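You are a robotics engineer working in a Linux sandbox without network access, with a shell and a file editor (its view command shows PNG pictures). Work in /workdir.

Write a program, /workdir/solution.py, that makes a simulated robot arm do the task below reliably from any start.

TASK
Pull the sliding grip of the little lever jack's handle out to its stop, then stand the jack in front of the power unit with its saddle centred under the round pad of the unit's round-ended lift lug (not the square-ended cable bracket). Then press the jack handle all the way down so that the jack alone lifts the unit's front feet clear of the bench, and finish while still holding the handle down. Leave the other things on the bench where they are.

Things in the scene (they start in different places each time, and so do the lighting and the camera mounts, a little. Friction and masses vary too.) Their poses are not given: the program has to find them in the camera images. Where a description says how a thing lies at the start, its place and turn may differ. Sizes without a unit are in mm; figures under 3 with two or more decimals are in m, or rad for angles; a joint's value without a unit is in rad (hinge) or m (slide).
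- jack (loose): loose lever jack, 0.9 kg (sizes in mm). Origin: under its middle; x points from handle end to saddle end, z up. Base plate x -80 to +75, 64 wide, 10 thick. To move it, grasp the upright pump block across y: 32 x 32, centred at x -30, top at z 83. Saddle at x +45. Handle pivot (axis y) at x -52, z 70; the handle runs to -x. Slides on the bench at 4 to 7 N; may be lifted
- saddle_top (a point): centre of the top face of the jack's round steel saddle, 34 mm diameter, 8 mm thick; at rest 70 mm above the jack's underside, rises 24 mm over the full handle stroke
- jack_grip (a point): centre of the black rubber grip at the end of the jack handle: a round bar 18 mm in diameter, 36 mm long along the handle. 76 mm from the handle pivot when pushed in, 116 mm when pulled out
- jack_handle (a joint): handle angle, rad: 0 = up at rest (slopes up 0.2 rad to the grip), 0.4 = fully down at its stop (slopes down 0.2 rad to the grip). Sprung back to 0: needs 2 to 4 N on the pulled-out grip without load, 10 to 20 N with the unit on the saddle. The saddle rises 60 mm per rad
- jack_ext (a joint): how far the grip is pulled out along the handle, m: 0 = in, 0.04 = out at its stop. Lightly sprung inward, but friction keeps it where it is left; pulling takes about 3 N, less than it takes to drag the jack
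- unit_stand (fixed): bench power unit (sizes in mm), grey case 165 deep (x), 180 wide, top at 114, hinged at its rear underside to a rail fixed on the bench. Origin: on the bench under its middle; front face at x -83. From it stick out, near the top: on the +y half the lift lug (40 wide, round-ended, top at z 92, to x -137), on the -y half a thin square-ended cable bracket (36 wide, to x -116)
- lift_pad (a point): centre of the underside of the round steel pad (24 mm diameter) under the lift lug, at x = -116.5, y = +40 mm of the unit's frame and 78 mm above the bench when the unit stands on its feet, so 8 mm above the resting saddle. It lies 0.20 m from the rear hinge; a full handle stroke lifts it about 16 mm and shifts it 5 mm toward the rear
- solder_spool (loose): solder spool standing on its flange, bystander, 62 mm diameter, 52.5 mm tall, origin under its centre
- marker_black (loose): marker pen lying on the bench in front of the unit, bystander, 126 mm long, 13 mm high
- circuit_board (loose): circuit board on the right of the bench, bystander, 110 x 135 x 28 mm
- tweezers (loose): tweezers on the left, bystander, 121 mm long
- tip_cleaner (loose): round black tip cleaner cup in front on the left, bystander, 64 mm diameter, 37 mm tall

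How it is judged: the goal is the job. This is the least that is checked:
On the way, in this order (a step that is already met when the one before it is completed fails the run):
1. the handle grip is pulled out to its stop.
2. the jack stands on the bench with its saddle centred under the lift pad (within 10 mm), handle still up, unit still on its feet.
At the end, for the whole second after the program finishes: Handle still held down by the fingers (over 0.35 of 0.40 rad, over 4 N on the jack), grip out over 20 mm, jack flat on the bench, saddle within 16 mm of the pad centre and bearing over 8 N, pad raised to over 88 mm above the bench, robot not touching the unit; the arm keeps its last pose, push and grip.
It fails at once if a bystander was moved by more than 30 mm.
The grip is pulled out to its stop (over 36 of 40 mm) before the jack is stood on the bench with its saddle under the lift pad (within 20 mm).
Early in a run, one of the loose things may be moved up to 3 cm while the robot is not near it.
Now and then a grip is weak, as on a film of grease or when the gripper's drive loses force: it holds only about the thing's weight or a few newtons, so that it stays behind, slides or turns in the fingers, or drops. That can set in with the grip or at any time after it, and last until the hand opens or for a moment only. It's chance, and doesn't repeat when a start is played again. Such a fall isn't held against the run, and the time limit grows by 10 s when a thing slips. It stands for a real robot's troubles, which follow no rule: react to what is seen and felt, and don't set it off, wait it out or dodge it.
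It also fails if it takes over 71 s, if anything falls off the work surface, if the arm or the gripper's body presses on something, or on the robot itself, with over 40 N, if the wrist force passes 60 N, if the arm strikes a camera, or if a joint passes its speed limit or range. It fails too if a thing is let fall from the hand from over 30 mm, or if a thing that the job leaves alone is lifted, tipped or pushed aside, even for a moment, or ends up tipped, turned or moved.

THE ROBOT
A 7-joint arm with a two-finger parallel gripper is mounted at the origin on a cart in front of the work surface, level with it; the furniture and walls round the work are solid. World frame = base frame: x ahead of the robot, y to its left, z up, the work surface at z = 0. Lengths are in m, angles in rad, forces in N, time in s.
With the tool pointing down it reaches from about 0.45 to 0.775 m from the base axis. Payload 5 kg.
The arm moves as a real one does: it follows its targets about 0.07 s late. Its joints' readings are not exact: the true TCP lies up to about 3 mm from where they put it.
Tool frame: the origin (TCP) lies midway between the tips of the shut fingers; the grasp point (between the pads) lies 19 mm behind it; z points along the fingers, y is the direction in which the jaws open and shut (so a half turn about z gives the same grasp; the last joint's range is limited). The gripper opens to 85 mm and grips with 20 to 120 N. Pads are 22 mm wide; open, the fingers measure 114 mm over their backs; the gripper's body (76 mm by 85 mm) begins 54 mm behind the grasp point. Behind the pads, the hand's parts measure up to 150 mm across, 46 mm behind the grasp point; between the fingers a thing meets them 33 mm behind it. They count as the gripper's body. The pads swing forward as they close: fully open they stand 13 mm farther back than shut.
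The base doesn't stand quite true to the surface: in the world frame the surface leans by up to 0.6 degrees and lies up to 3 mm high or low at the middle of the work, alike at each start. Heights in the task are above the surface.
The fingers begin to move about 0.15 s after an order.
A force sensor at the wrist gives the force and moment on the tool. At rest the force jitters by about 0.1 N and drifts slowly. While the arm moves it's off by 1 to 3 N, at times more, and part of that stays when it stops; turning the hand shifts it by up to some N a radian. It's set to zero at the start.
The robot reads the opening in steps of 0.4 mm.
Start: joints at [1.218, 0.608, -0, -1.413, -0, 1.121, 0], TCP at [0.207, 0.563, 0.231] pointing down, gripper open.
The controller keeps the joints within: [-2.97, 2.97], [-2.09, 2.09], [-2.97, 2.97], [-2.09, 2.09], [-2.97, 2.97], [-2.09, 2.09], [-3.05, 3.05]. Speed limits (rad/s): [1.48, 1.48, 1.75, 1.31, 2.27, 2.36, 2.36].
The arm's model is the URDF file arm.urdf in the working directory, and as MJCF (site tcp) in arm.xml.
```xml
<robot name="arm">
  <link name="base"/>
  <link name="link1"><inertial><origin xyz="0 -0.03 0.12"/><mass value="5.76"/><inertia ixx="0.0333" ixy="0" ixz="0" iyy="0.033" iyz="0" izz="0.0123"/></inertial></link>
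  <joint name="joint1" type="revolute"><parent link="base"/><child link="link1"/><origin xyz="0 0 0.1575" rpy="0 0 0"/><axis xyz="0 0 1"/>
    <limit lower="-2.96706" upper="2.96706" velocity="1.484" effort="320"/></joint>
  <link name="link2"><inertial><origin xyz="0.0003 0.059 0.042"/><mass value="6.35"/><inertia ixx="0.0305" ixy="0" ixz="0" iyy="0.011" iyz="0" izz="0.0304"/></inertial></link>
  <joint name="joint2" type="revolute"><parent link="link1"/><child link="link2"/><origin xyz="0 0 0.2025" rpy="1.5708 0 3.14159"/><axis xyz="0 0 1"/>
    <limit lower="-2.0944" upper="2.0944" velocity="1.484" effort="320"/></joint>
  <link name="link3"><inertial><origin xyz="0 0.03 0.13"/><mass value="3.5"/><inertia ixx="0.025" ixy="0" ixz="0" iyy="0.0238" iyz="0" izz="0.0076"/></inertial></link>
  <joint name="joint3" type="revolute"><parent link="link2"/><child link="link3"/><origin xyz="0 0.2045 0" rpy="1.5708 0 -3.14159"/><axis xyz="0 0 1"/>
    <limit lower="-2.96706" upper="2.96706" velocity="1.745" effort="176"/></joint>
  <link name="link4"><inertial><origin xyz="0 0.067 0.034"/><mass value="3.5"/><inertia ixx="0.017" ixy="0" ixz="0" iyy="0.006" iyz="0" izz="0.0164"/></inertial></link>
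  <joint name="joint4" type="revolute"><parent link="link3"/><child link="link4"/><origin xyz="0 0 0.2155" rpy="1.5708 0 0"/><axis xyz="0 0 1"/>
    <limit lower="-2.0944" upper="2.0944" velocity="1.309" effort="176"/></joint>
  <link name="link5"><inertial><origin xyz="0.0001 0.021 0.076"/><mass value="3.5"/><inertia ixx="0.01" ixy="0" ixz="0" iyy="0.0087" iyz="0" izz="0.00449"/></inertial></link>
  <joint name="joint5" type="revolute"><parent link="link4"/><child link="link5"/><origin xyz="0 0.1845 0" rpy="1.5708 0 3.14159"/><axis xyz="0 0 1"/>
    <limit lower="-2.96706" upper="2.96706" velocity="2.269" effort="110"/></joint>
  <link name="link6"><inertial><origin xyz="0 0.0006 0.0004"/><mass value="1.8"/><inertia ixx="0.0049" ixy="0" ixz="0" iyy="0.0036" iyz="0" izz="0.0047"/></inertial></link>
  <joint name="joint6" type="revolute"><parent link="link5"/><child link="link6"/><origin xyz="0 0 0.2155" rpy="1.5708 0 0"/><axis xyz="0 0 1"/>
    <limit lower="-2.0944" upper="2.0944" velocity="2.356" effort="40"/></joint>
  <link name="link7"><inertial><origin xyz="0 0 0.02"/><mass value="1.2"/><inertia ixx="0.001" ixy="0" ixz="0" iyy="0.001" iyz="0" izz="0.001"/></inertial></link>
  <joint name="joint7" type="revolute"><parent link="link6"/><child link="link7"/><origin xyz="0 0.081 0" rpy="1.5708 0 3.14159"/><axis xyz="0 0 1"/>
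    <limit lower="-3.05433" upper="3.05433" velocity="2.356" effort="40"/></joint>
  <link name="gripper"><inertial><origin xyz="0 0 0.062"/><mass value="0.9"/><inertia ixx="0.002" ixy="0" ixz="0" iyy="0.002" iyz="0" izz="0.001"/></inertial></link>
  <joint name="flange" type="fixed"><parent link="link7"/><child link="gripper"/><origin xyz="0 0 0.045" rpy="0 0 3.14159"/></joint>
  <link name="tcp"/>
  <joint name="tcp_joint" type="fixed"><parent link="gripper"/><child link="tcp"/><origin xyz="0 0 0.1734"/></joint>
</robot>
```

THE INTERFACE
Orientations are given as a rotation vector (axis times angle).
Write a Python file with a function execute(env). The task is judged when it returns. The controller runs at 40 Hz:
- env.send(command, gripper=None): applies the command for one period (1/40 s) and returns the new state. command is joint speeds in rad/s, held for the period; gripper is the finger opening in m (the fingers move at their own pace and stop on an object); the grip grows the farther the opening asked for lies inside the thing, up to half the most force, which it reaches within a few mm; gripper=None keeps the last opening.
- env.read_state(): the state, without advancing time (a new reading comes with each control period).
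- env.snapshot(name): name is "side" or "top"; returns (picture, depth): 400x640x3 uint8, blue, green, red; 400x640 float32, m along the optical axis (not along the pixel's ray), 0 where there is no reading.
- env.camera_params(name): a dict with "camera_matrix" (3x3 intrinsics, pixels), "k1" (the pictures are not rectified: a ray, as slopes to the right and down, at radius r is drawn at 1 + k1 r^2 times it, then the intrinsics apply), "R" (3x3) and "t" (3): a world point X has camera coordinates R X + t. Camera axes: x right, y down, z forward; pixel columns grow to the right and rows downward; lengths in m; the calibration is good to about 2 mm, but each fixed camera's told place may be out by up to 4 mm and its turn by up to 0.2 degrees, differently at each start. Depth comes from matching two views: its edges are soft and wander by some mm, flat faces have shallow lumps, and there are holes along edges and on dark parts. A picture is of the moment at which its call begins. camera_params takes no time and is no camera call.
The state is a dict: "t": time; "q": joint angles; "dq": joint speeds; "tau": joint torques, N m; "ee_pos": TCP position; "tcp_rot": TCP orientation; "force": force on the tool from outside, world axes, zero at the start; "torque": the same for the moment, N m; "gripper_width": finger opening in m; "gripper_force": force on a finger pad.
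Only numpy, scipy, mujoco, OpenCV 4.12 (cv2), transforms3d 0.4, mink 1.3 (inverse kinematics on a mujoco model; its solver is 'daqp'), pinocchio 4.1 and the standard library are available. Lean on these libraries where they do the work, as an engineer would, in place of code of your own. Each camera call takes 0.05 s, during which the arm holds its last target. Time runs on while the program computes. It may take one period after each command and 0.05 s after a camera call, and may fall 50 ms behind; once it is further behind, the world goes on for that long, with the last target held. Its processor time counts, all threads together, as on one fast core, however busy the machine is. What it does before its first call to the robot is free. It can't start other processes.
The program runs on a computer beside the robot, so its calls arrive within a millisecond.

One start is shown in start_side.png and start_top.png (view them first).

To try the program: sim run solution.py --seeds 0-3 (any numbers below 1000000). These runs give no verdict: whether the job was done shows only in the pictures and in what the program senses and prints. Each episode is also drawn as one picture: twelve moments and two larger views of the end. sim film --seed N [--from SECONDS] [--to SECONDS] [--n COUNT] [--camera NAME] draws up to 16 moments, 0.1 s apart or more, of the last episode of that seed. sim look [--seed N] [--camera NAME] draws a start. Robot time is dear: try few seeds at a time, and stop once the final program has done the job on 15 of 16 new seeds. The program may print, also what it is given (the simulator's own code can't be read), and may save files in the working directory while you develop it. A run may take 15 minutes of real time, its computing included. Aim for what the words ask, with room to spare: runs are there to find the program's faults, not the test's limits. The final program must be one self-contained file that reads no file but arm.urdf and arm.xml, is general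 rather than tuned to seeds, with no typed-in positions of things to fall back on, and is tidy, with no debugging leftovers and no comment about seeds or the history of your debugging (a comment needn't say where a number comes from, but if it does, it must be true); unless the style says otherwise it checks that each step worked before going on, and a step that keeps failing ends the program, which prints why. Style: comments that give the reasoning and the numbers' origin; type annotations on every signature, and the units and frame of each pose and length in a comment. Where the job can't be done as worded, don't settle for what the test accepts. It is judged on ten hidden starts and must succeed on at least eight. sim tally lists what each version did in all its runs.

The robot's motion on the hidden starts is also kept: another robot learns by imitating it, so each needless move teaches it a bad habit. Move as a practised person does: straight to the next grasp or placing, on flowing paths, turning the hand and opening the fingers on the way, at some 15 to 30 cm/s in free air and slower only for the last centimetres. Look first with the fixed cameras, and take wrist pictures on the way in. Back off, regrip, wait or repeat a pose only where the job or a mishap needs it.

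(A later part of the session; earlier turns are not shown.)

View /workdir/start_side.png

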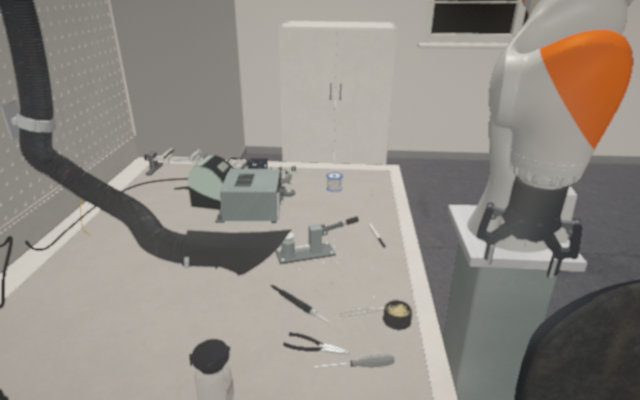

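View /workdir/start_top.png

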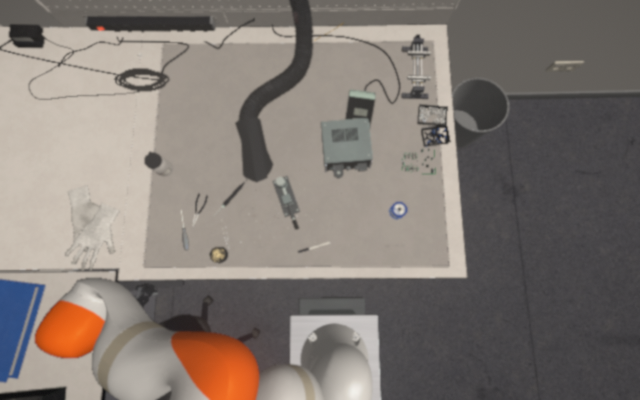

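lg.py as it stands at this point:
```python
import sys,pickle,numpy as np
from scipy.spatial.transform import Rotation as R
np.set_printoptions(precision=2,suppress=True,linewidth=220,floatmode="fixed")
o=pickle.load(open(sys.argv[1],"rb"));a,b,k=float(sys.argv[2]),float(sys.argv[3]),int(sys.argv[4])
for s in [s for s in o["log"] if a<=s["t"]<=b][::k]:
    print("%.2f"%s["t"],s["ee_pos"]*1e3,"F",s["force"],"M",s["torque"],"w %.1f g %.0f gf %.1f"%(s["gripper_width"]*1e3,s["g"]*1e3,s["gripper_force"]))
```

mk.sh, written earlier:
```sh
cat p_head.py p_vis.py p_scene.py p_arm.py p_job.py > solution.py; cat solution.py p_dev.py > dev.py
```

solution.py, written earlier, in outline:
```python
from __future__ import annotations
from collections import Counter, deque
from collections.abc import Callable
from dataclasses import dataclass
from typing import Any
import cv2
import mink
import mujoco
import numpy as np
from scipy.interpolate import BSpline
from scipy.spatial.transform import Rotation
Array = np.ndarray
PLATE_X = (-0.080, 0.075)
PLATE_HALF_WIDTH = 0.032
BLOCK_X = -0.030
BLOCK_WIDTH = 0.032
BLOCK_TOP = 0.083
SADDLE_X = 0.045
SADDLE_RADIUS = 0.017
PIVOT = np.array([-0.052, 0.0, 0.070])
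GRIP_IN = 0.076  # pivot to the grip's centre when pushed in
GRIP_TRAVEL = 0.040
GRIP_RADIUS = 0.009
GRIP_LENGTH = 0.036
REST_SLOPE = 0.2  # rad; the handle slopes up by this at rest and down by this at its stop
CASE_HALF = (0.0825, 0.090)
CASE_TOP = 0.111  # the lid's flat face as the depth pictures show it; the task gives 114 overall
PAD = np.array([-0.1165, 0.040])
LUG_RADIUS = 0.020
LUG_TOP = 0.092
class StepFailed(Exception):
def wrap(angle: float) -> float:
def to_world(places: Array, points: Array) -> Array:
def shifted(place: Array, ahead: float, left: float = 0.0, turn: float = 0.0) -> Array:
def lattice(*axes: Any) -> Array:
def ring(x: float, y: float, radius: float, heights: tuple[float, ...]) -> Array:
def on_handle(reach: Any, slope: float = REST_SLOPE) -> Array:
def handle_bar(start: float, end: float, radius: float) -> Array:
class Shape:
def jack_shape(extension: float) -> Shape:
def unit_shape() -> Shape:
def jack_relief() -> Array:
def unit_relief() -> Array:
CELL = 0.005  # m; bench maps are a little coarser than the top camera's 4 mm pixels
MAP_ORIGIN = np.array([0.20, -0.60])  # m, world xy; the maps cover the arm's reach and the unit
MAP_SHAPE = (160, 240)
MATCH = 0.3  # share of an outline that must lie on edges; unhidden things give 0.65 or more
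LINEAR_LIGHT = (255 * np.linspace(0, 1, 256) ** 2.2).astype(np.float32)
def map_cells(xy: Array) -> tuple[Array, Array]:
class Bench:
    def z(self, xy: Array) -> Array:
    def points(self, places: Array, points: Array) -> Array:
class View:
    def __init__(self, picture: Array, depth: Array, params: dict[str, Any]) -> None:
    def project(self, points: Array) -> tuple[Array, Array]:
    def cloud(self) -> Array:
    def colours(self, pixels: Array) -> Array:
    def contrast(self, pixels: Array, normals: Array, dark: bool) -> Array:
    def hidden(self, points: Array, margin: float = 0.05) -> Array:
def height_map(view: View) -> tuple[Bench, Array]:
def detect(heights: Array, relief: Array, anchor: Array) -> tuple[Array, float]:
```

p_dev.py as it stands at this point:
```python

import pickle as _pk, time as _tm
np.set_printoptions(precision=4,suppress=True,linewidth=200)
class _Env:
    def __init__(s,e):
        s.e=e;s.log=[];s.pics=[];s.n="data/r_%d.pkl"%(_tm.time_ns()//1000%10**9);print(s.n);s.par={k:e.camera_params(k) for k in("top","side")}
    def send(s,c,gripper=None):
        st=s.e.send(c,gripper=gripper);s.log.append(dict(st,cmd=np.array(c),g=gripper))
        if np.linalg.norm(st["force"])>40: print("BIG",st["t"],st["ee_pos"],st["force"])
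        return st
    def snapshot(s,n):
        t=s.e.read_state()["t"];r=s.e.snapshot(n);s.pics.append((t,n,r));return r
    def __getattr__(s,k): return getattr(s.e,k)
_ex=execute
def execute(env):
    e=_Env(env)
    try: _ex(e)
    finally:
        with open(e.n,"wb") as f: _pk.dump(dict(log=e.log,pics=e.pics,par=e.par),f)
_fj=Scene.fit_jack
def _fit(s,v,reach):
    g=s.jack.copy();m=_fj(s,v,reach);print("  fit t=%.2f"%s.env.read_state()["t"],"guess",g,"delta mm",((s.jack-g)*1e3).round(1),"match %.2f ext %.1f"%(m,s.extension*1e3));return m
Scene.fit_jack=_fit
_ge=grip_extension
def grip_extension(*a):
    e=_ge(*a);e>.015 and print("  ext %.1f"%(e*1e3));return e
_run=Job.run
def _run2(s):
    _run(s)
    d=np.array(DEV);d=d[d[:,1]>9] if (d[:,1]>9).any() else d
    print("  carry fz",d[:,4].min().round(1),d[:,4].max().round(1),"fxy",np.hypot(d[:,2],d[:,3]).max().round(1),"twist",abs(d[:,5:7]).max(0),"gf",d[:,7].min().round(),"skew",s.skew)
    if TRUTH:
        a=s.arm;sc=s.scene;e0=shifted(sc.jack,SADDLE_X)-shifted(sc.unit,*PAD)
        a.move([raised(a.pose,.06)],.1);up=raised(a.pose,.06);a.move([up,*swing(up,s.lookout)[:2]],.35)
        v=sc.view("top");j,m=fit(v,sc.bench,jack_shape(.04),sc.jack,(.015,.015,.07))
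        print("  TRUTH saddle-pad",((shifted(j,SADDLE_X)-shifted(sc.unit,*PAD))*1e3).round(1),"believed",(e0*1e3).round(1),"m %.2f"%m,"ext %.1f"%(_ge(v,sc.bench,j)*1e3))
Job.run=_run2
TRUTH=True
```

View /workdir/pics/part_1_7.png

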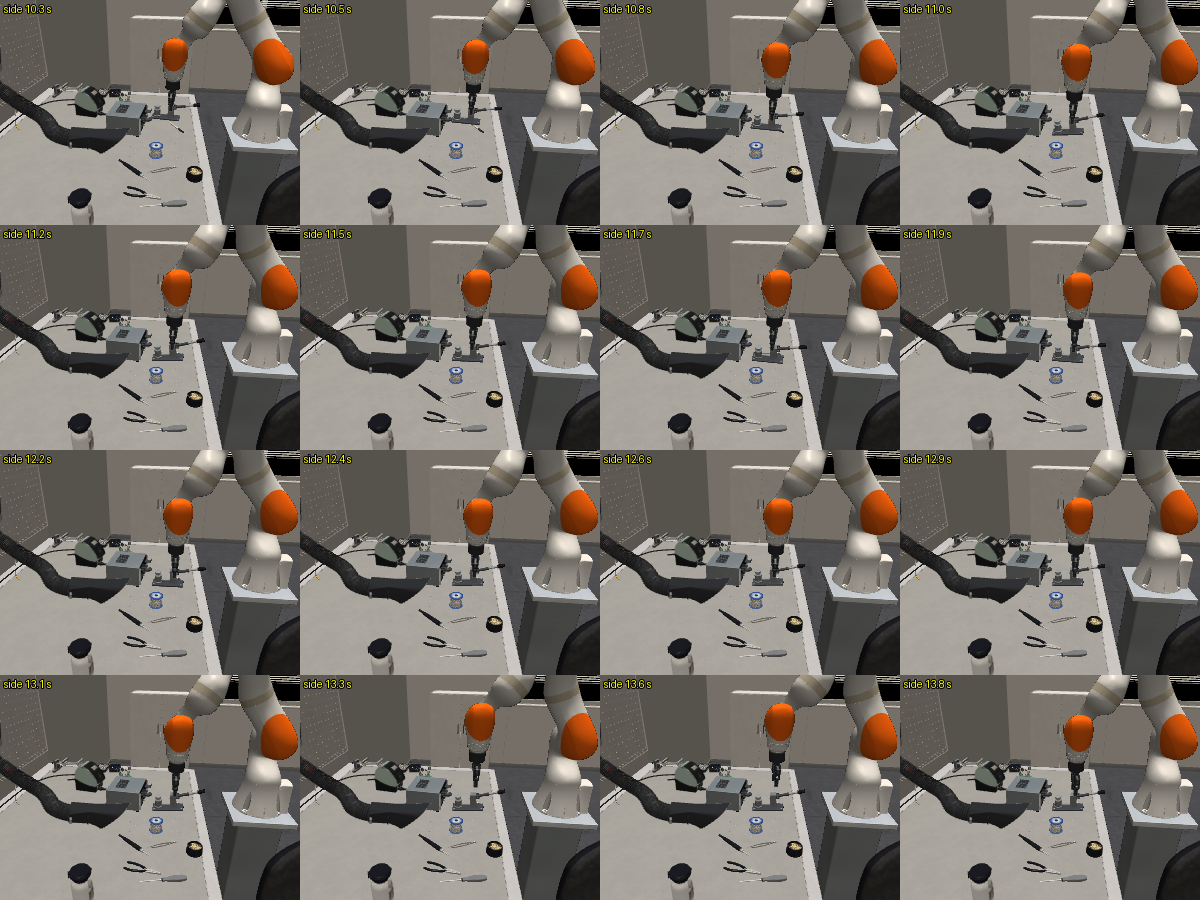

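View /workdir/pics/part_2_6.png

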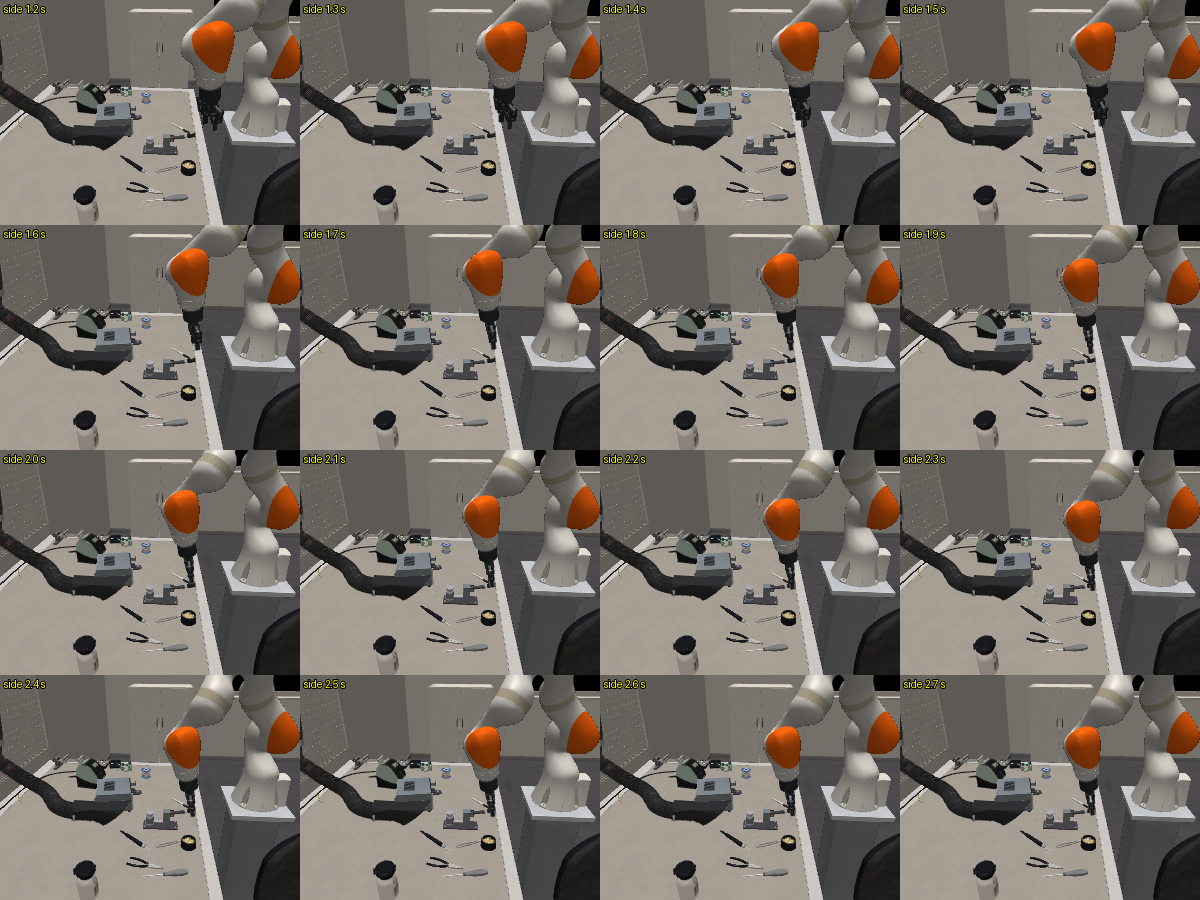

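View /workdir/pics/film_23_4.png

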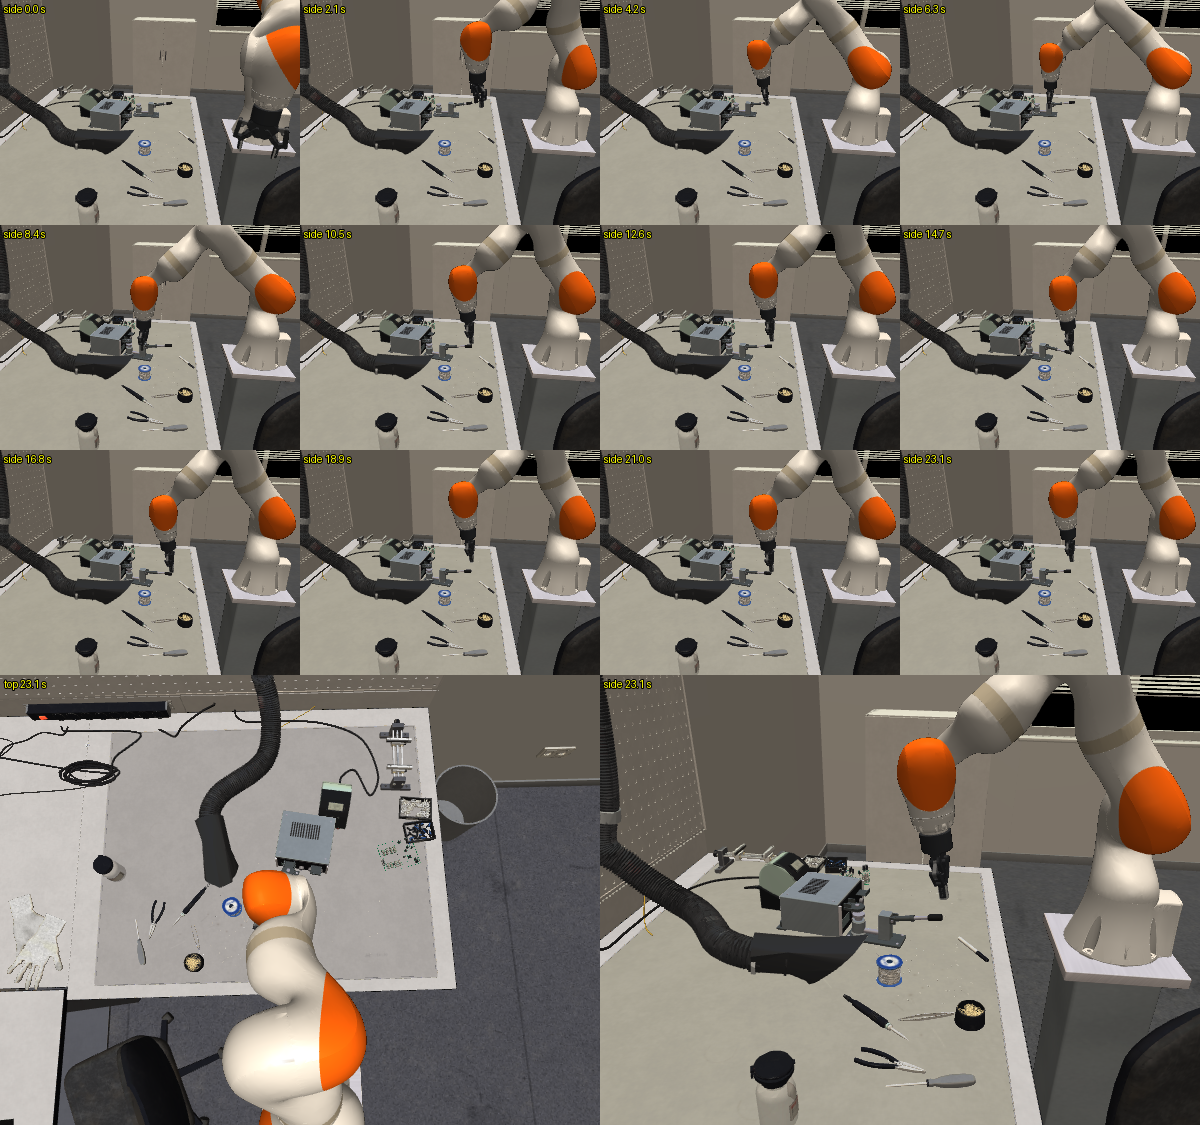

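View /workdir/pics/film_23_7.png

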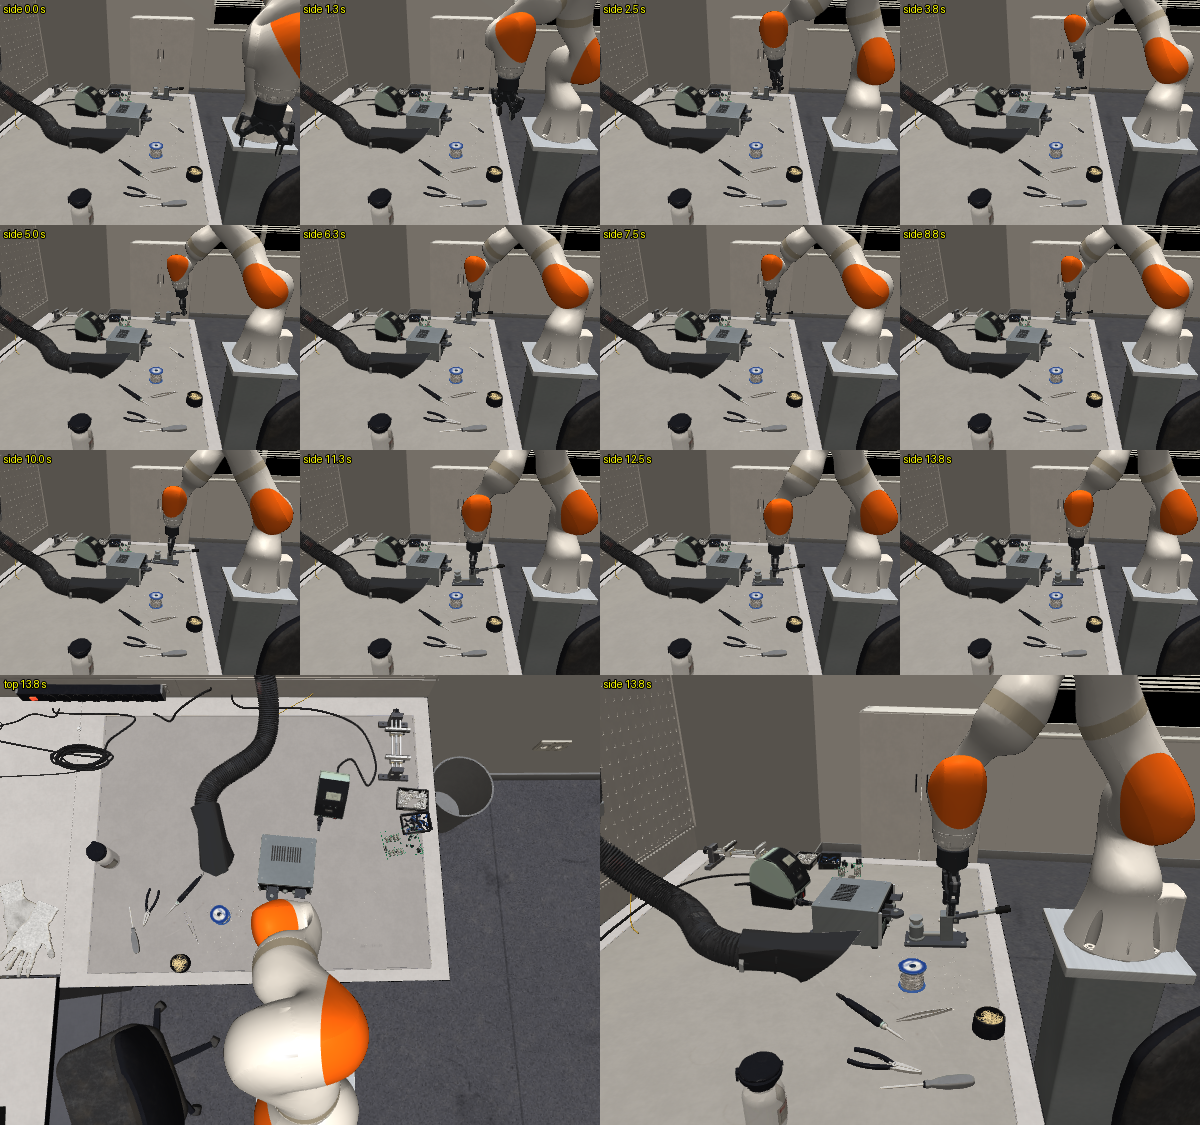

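```bash
cd /workdir; sim film --seed 6 --from 0 --to 3.0 --n 16; sim film --seed 5 --from 1.0 --to 4 --n 16; python3 - <<'E'
import cv2,numpy as np,glob,os
fs=sorted(glob.glob("pics/part_*"),key=os.path.getmtime)[-2:]
rows=[]
for f in fs:
    im=cv2.imread(f);T=[cv2.resize(im[r*225+95:r*225+170,c*300+130:c*300+205],None,fx=3,fy=3,interpolation=cv2.INTER_NEAREST) for r in range(4) for c in range(4)]
    for t in T: t[:,39]=(0,0,255)
    rows+=[np.hstack(T[:8]),np.hstack(T[8:])]
cv2.imwrite("v.png",np.vstack(rows))
E
python3 - <<'E'
s=open("p_dev.py").read()
s=s.replace('''        if np.linalg.norm(st["force"])>40: print("BIG",st["t"],st["ee_pos"],st["force"])''','''        if np.linalg.norm(st["force"])>40:
            print("BIG",st["t"],st["ee_pos"],st["force"])
            with open(s.n,"wb") as f: _pk.dump(dict(log=s.log,pics=s.pics,par=s.par),f)''')
open("p_dev.py","w").write(s)
E
sh mk.sh; cp dev.py dev2.py; cat >> dev2.py <<'E'
ATTEMPTS=1
_sh=Job.seat_handle
def _s2(s,*a):
    r=_sh(s,*a); s.scene.view("side"); s.scene.view("top"); return r
Job.seat_handle=_s2
E
sim run dev2.py --seeds 4;sim run dev2.py --seeds 7
```

View /workdir/v.png

```text
picture: /workdir/pics/part_3_6.png
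picture: /workdir/pics/part_4_5.png
seed 4: ran (9.5 s)
  peaks (forces smoothed over 0.04 s; joint_speed as a share of its limit): {'wrist_N': 12.23, 'joint_speed': 0.43}
  printed:
    data/r_122319701.pkl
      fit t=0.10 guess [ 0.605 -0.14   0.   ] delta mm [-1.9  0.6  6.4] match 0.82 ext 11.5
      fit t=2.73 guess [ 0.6031 -0.1394  0.0064] delta mm [ 17.7 -11.1 -16. ] match 0.82 ext 9.5
      fit t=5.92 guess [ 0.6169 -0.1505 -0.0096] delta mm [-1.   3.7  0. ] match 0.82 ext 40.0
      ext 38.5
      fit t=6.42 guess [ 0.6158 -0.1468 -0.0096] delta mm [-0.   0.9  0. ] match 0.84 ext 38.5
      fit t=8.20 guess [ 0.5844  0.0012 -0.1256] delta mm [-3.  -0.8  3.2] match 0.93 ext 38.5
    8.2 s, standing the jack under the pad: the jack turned in the fingers
    Stopped: standing the jack under the pad failed 1 times; the last time, the jack turned in the fingers
seed 4 drawn, picture: /workdir/pics/film_24_4.png
1 run
seed 7: ran (18.68 s, 0.06 s of it while the program computed)
  peaks (forces smoothed over 0.04 s; joint_speed as a share of its limit): {'wrist_N': 21.06, 'joint_speed': 0.52}
  printed:
    data/r_141824532.pkl
      fit t=0.16 guess [ 0.5045 -0.3952 -0.1745] delta mm [ 3.6  3.3 -3.4] match 0.80 ext -1.5
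      fit t=3.51 guess [ 0.5082 -0.3919 -0.1779] delta mm [-14.6  -8.    1.1] match 0.69 ext 2.0
      fit t=6.78 guess [ 0.4896 -0.3991 -0.1768] delta mm [0.1 1.2 0. ] match 0.67 ext 40.0
      ext 38.5
      fit t=7.28 guess [ 0.4897 -0.398  -0.1768] delta mm [ 0.1 -0.8  0. ] match 0.74 ext 38.5
      fit t=11.68 guess [ 0.5131  0.1031 -0.0936] delta mm [-3.5 -0.1  0. ] match 0.89 ext 38.5
    Done at 15.0 s: saddle 4.5 mm off the pad's centre, 13.8 N lifted the unit over 32.0 mm of handle travel, holding with 19.0 N.
      carry fz -10.8 -6.2 fxy 3.4 twist [0.0197 0.0301] gf 60.0 skew [-0. -0.]
      TRUTH saddle-pad [-4.4  1.3  5.1] believed [-4.5 -0.   0. ] m 0.85 ext 39.5
seed 7 drawn, picture: /workdir/pics/film_25_7.png
1 run
```

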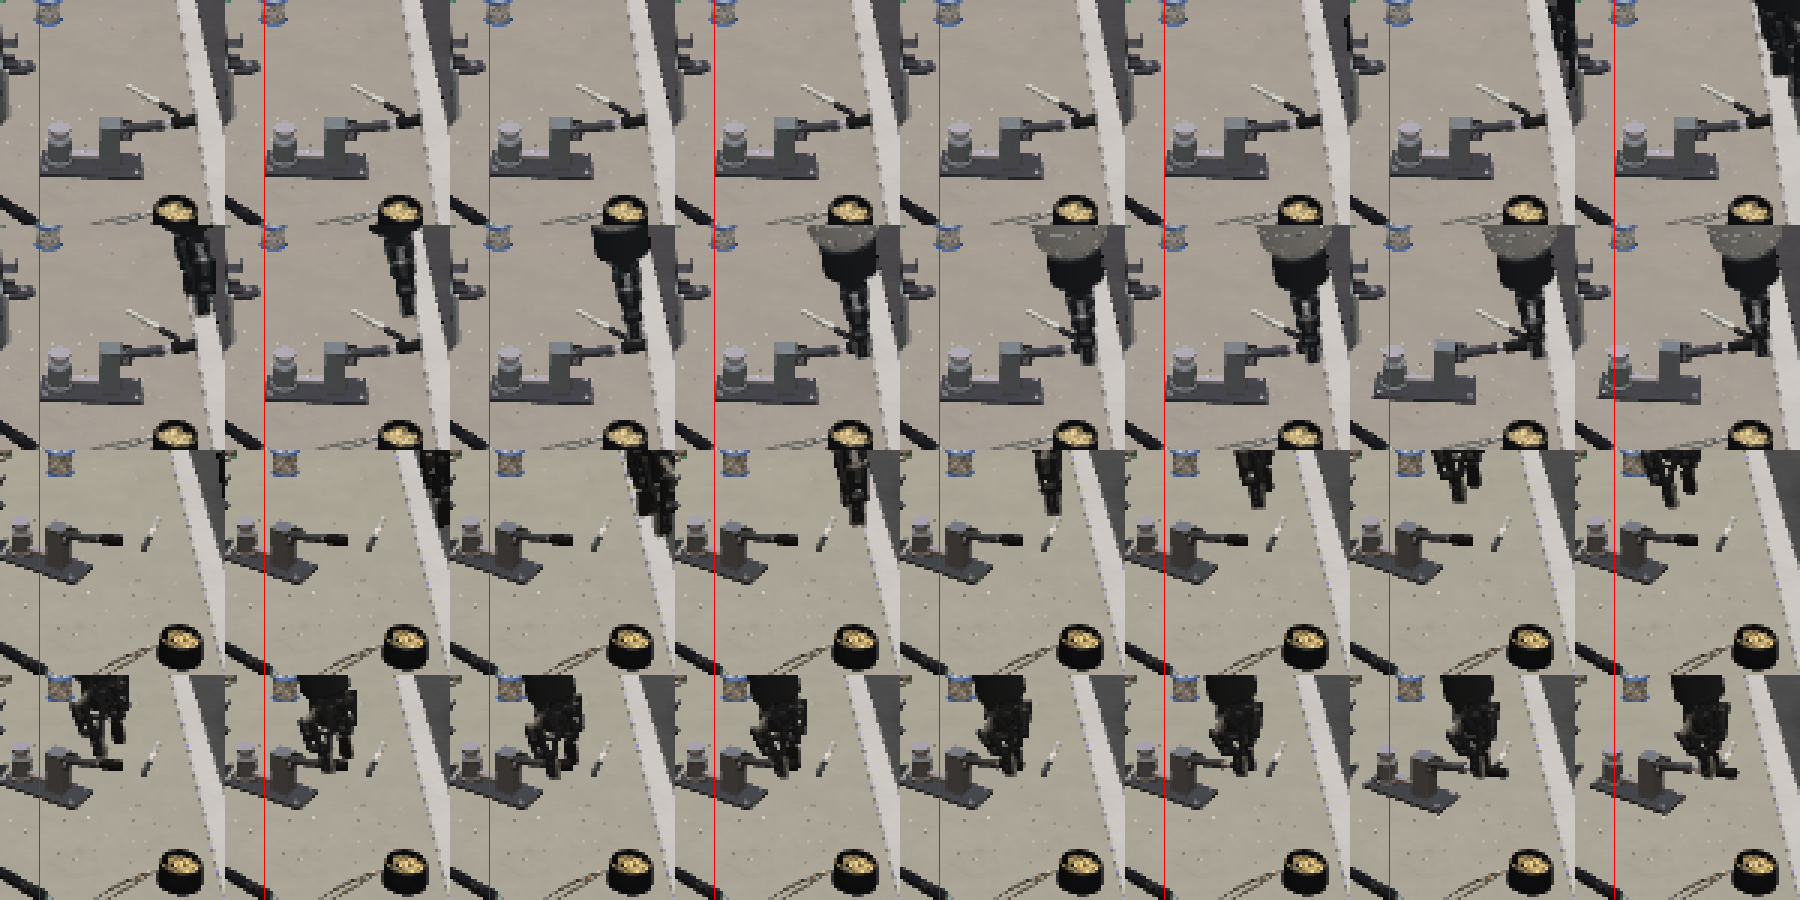

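```bash
cd /workdir; python3 lg.py data/r_122319701.pkl 7.1 8.3 1; cp dev2.py dev3.py; sed -i 's/^ATTEMPTS=1/ATTEMPTS=2/' dev3.py; sim run dev3.py --seeds 4
```

```text
7.10 [553.45 -74.11  59.41] F [-0.87  2.44 -9.91] M [ 0.11  0.24 -0.02] w 31.1 g 0 gf 59.8
7.12 [553.28 -68.71  58.99] F [  0.30   1.68 -10.68] M [ 0.09  0.24 -0.01] w 31.1 g 0 gf 59.8
7.15 [553.26 -63.31  58.61] F [ 0.24  1.40 -9.77] M [ 0.10  0.25 -0.01] w 31.1 g 0 gf 59.8
7.17 [553.27 -57.83  58.22] F [-0.31  2.13 -8.92] M [ 0.10  0.21 -0.03] w 31.1 g 0 gf 59.8
7.20 [553.35 -52.44  57.83] F [-0.57  2.39 -9.55] M [ 0.10  0.20 -0.01] w 31.1 g 0 gf 59.8
7.22 [553.47 -47.01  57.46] F [-0.38  2.05 -9.47] M [ 0.11  0.20 -0.02] w 31.1 g 0 gf 59.8
7.25 [553.69 -41.61  57.14] F [ 0.28  2.65 -9.64] M [ 0.11  0.17 -0.02] w 31.1 g 0 gf 59.8
7.28 [553.78 -36.18  56.74] F [ 0.43  2.90 -8.45] M [ 0.10  0.22 -0.04] w 31.1 g 0 gf 59.8
7.30 [554.01 -30.85  56.41] F [ 2.63  3.71 -3.73] M [ 0.79 -0.14  0.36] w 31.1 g 0 gf 59.6
7.33 [554.33 -25.32  56.06] F [ 12.83  -1.67 -18.25] M [-1.12 -0.67 -0.46] w 31.1 g 0 gf 69.6
7.35 [554.23 -19.95  55.57] F [  1.35   3.42 -10.39] M [ 0.27  0.28 -0.08] w 31.1 g 0 gf 69.9
7.38 [554.51 -14.65  55.22] F [  1.56   3.92 -10.35] M [ 0.23 -0.15 -0.06] w 31.1 g 0 gf 70.0
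7.40 [554.71 -10.27  55.08] F [ -0.18  11.95 -10.49] M [1.28 0.33 0.06] w 31.1 g 0 gf 69.8
7.42 [554.82  -7.07  55.13] F [ 0.68  3.50 -9.10] M [ 0.10  0.11 -0.03] w 31.1 g 0 gf 70.0
7.45 [555.00  -4.24  55.18] F [ 0.10  4.07 -9.22] M [ 0.21  0.20 -0.03] w 31.1 g 0 gf 70.0
7.47 [555.15  -1.83  55.21] F [ 0.53  6.95 -8.28] M [ 0.49  0.13 -0.02] w 31.1 g 0 gf 70.0
7.50 [555.26  -0.16  55.23] F [ 0.04  7.50 -8.52] M [0.67 0.15 0.01] w 31.1 g 0 gf 70.0
7.53 [555.38   0.55  55.20] F [ 0.63  5.63 -8.82] M [0.44 0.16 0.01] w 31.1 g 0 gf 70.0
7.55 [555.36   0.81  55.07] F [ 0.50  3.97 -8.87] M [ 0.24  0.16 -0.02] w 31.1 g 0 gf 70.0
7.58 [555.34   0.69  54.95] F [ 0.19  3.06 -8.89] M [ 0.14  0.19 -0.01] w 31.1 g 0 gf 70.0
7.60 [555.32   0.58  54.86] F [ 0.41  2.91 -9.05] M [ 0.10  0.18 -0.04] w 31.1 g 0 gf 70.0
7.62 [555.30   0.49  54.72] F [ 0.48  2.78 -9.24] M [ 0.09  0.17 -0.02] w 31.1 g 0 gf 70.0
7.65 [555.29   0.41  54.63] F [ 0.33  3.02 -9.20] M [ 0.11  0.18 -0.03] w 31.1 g 0 gf 70.0
7.67 [555.32   0.38  54.51] F [ 0.46  2.93 -9.13] M [ 0.11  0.18 -0.03] w 31.1 g 0 gf 70.0
7.70 [555.33   0.34  54.35] F [ 0.60  2.82 -9.14] M [ 0.10  0.17 -0.03] w 31.1 g 0 gf 70.0
7.72 [555.32   0.32  54.14] F [ 0.57  2.86 -9.13] M [ 0.11  0.17 -0.03] w 31.1 g 0 gf 70.0
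7.75 [555.32   0.31  53.94] F [ 0.62  2.90 -9.37] M [ 0.11  0.15 -0.03] w 31.1 g 0 gf 70.0
7.78 [555.32   0.31  53.74] F [ 0.64  2.54 -9.37] M [ 0.11  0.18 -0.03] w 31.1 g 0 gf 70.0
7.80 [555.36   0.32  53.52] F [ 0.95  2.89 -9.59] M [ 0.12  0.15 -0.03] w 31.1 g 0 gf 70.0
7.83 [555.32   0.31  53.28] F [-0.14  2.77 -8.30] M [ 0.15  0.28 -0.02] w 31.1 g 0 gf 70.0
7.85 [555.31   0.34  53.05] F [-0.56  2.99 -6.48] M [ 0.12  0.24 -0.03] w 31.1 g 0 gf 70.2
7.88 [555.31   0.34  52.86] F [-1.16  3.15 -4.53] M [ 0.14  0.32 -0.03] w 31.1 g 0 gf 70.4
7.90 [555.34   0.34  52.67] F [-2.33  3.45 -2.59] M [ 0.14  0.39 -0.04] w 31.1 g 0 gf 70.6
7.92 [555.28   0.35  52.47] F [-3.40  3.51 -1.18] M [ 0.14  0.42 -0.03] w 31.1 g 0 gf 70.9
7.95 [555.26   0.35  52.39] F [-3.96  3.55 -0.80] M [ 0.14  0.42 -0.04] w 31.1 g 64 gf 71.0
7.97 [555.32   0.34  52.46] F [-3.32  3.35 -0.92] M [ 0.13  0.33 -0.06] w 31.1 g 64 gf 71.0
8.00 [555.32   0.31  52.47] F [-3.17  3.44 -1.06] M [ 0.13  0.35 -0.04] w 31.1 g 64 gf 71.0
8.03 [555.32   0.30  52.50] F [-3.07  3.31 -1.27] M [ 0.12  0.36 -0.05] w 31.1 g 64 gf 71.0
8.05 [555.36   0.27  52.56] F [-2.81  3.25 -1.60] M [ 0.13  0.35 -0.05] w 31.1 g 64 gf 71.0
8.07 [555.32   0.32  52.52] F [-3.00  3.23 -1.66] M [ 0.12  0.35 -0.07] w 31.1 g 64 gf 71.0
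8.10 [555.44   0.31  52.54] F [ 0.02  2.99 -0.54] M [ 0.09 -0.00 -0.02] w 33.4 g 64 gf 0.0
8.12 [555.55   0.31  52.59] F [ 0.49  2.90 -0.12] M [ 0.08 -0.01 -0.03] w 36.9 g 64 gf 0.0
8.15 [555.63   0.34  52.62] F [0.61 2.84 0.16] M [ 0.09 -0.03 -0.03] w 40.7 g 64 gf 0.0
seed 4: ran (17.43 s, 0.08 s of it while the program computed)
  peaks (forces smoothed over 0.04 s; joint_speed as a share of its limit): {'wrist_N': 35.95, 'joint_speed': 0.45}
  printed:
    data/r_205622961.pkl
      fit t=0.10 guess [ 0.605 -0.14   0.   ] delta mm [-1.9  0.6  6.4] match 0.82 ext 11.5
      fit t=2.81 guess [ 0.6031 -0.1394  0.0064] delta mm [ 17.7 -11.3 -17.7] match 0.80 ext 9.5
      fit t=6.01 guess [ 0.6169 -0.1507 -0.0113] delta mm [-1.2  3.9  0. ] match 0.81 ext 40.0
      ext 38.0
      fit t=6.51 guess [ 0.6157 -0.1468 -0.0113] delta mm [0.1 0.7 0. ] match 0.83 ext 38.0
      fit t=9.11 guess [ 0.6301  0.0675 -0.1872] delta mm [-2.3 -0.2  0. ] match 0.77 ext 38.0
      fit t=13.08 guess [ 0.6278  0.0673 -0.1872] delta mm [ 0.3 -0.7 -9.8] match 0.77 ext 38.0
      ext 38.0
    13.0 s, pressing the handle: the handle stopped 21 mm after taking the load, not 31 mm
      fit t=16.13 guess [ 0.6281  0.0666 -0.197 ] delta mm [ 0.3 -0.4 -6.5] match 0.78 ext 38.0
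      ext 36.5
    16.1 s, pressing the handle: the handle stopped 20 mm after taking the load, not 31 mm
    Stopped: pressing the handle failed 2 times; the last time, the handle stopped 20 mm after taking the load, not 31 mm
seed 4 drawn, picture: /workdir/pics/film_26_4.png
1 run
```

```bash
cd /workdir; python3 - <<'E'
import pickle,cv2,numpy as np
from solution import *
o=pickle.load(open("data/r_205622961.pkl","rb"))
print([(round(t,2),n) for t,n,_ in o["pics"]])
P=o["pics"]
f=lambda i,x,y,w,h:cv2.resize(P[i][2][0][y:y+h,x:x+w],None,fx=6,fy=6,interpolation=cv2.INTER_LANCZOS4)
cv2.imwrite("v.png",np.vstack([np.hstack([f(5,180,150,180,110),f(0,290,75,110,110)]),np.hstack([f(6,180,150,180,110),f(7,290,75,110,110)])]))
E
```

View /workdir/v.png

```text
[(0.0, 'top'), (0.05, 'side'), (2.76, 'side'), (5.96, 'side'), (6.46, 'side'), (9.06, 'side'), (11.78, 'side'), (11.83, 'top'), (13.03, 'side'), (14.83, 'side'), (14.88, 'top'), (16.08, 'side')]
```

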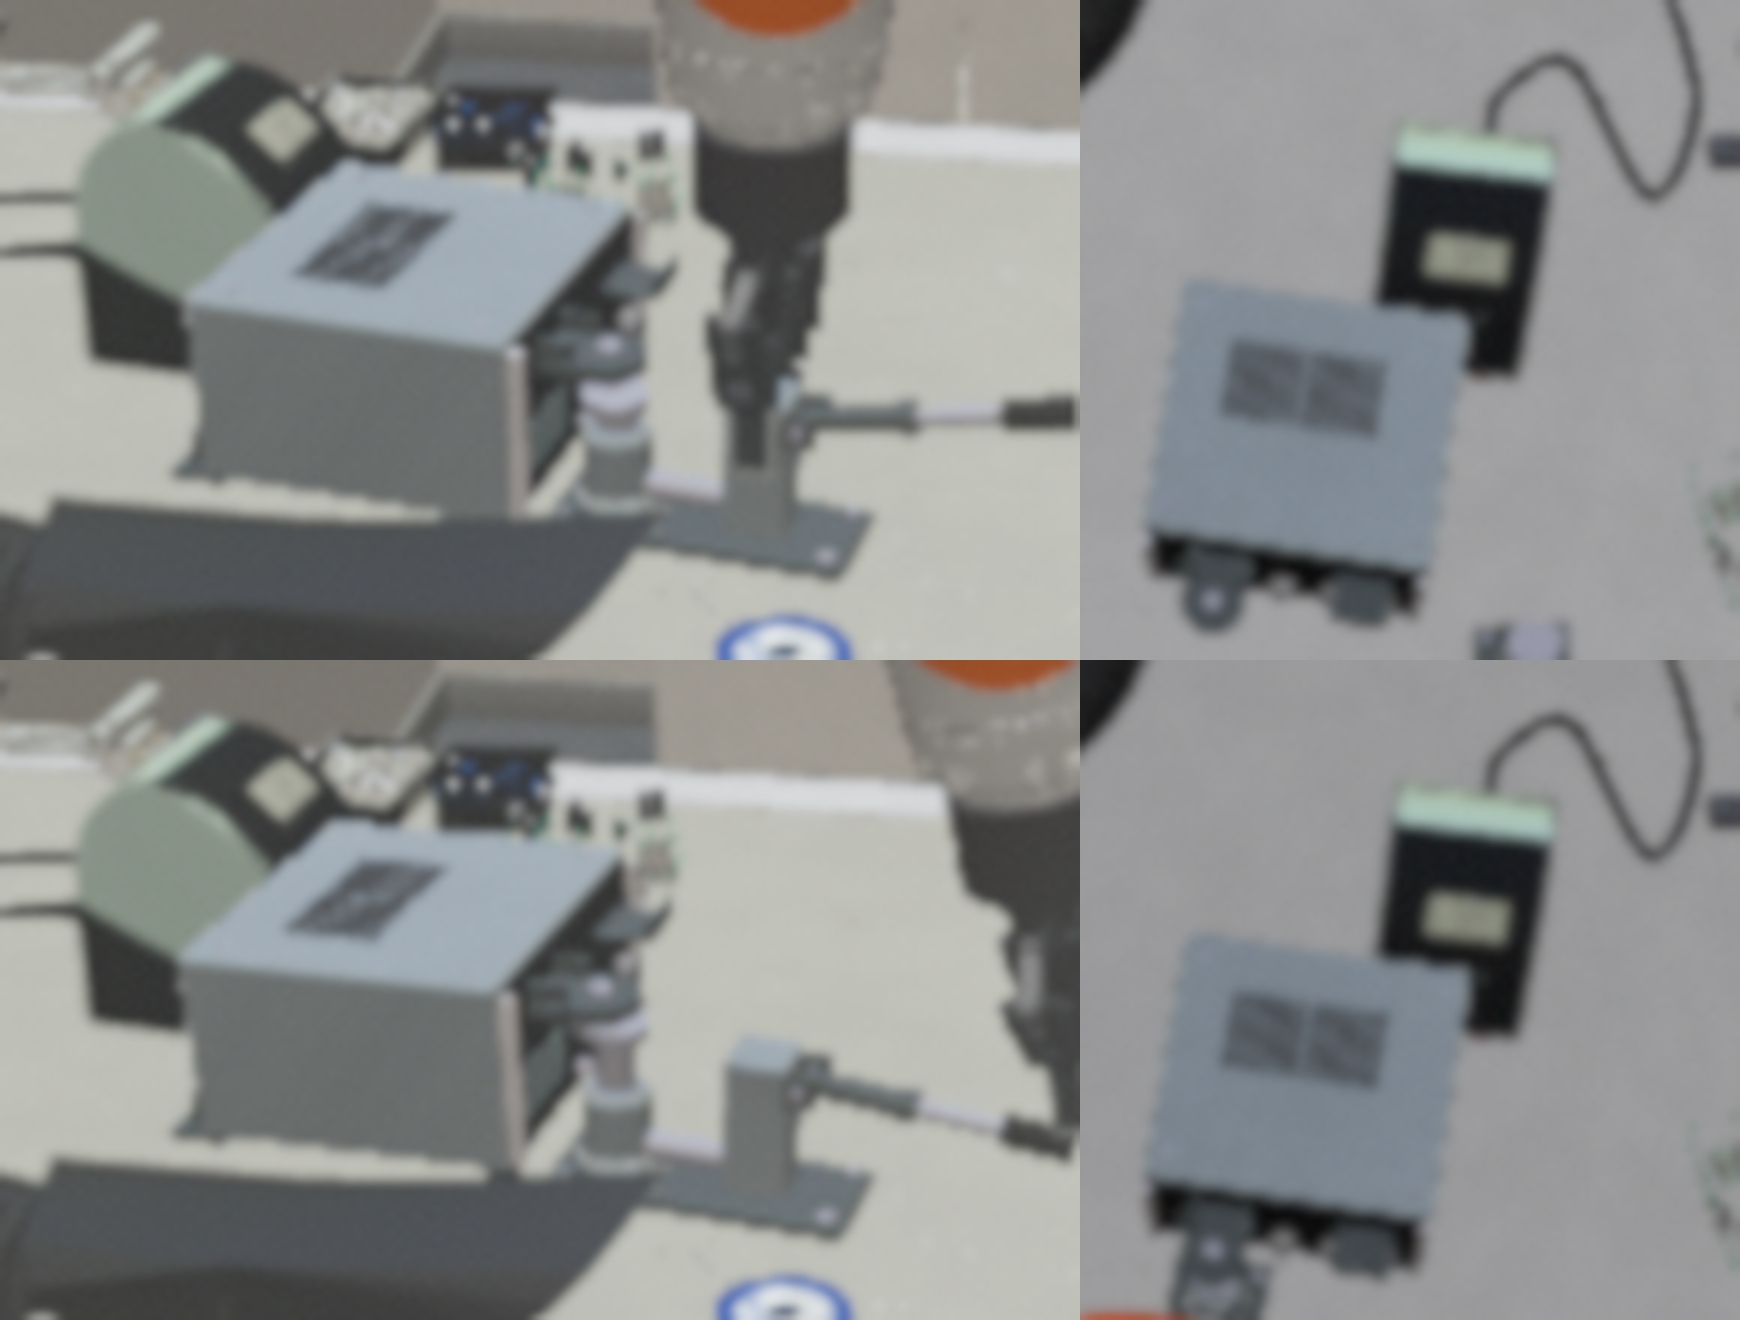

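```bash
cd /workdir; python3 - <<'E'
import pickle,cv2,numpy as np,glob
from solution import *
np.set_printoptions(precision=1,suppress=True,linewidth=220)
tiles=[]
for f in sorted(glob.glob("data/r_*.pkl")):
    o=pickle.load(open(f,"rb"));L=o["log"]
    k=[i for i,s in enumerate(L) if s["gripper_width"]<.001 and s["force"][2]>8]
    if not k: continue
    T=View(*o["pics"][0][2],o["par"]["top"]);b,H=height_map(T)
    u,mu=detect(H,unit_relief(),np.array([0,0,CASE_TOP,.165]));U,_=fit(T,b,unit_shape(),u,(.01,.01,.14))
    seg=L[k[0]:k[0]+60];z=np.minimum.accumulate([s["ee_pos"][2] for s in seg]);F=np.array([s["force"][2] for s in seg])
    print(f[5:],"corner",to_world(U,np.array([[.0825,-.09]]))[0]*1e3,np.interp(np.arange(2,32,2)*1e-3,z[0]-z,F))
for f in sorted(glob.glob("data/p_*.pkl")):
    o=pickle.load(open(f,"rb"));T=View(o["top"][0][0],np.median([a[1] for a in o["top"]],0),o["top_p"]);b,H=height_map(T)
    im=cv2.applyColorMap(np.clip(H/.18*255,0,255).astype(np.uint8),cv2.COLORMAP_TURBO)[100:160,70:150][::-1,::-1]
    tiles.append(cv2.resize(im,None,fx=5,fy=5,interpolation=cv2.INTER_NEAREST))
cv2.imwrite("v.png",np.vstack([np.hstack(tiles[:5]),np.hstack(tiles[5:])]))
E
```

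View /workdir/v.png

```text
r_141824532.pkl corner [744.9 -49.2] [14.4 14.2 14.3 14.5 15.1 15.2 14.4 14.4 14.3 14.5 14.6 14.1 14.1 15.2 14.9]
r_205622961.pkl corner [ 846.6 -105.8] [15.7 15.8 16.2 15.7 15.9 16.3 18.  20.7 25.3 30.  35.6 -0.2 -0.2 -0.2 -0.2]
r_328816557.pkl corner [814.2 -57.2] [16.7 17.2 17.9 17.8 17.8 18.1 18.  18.1 18.3 18.3 18.3 18.3 18.3 18.3 18.3]
r_754963900.pkl corner [806.5 -49.1] [15.5 15.3 15.  15.4 14.9 15.1 15.7 15.7 15.1 15.7 15.4 14.1 15.4 15.  15.4]
r_754963924.pkl corner [814.2 -57.2] [16.7 17.7 17.7 18.  18.3 18.3 18.1 18.5 19.  18.6 18.6 17.4 16.9 18.  18.3]
r_754964879.pkl corner [ 803.4 -125. ] [17.6 17.8 18.5 19.1 19.2 19.3 19.3 19.8 20.  19.8 19.2 18.6 18.2 19.3 19.9]
r_754966927.pkl corner [ 834.9 -138.9] [15.4 16.1 16.5 16.3 16.8 16.7 17.  16.2 16.3 16.9 16.4 15.7 15.9 16.6 16.7]
r_932660554.pkl corner [ 846.6 -105.8] [15.9 15.9 15.6 16.2 15.7 16.5 18.2 21.1 25.3 30.4 35.5 -0.  -0.  -0.  -0. ]
r_932665304.pkl corner [832.6  36.8] [14.1 14.3 15.3 14.9 14.9 14.8 14.9 15.1 15.1 15.3 15.5 14.6 14.6 14.8 14.5]
r_932705715.pkl corner [852.1 -70.3] [15.8 15.8 15.8 16.3 16.5 16.4 16.6 16.7 16.8 16.8 17.3 16.6 16.4 15.8 16.3]
r_962215861.pkl corner [ 774.5 -155.3] [15.1 15.5 15.7 15.9 16.3 16.  16.7 16.6 15.8 16.  15.8 14.9 16.2 16.4 16.1]
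r_963856044.pkl corner [ 880.4 -106.8] [18.8 18.3 18.6 19.5 19.6 20.  19.8 19.7 19.9 19.7 19.2 18.8 20.  19.6 19.4]
```

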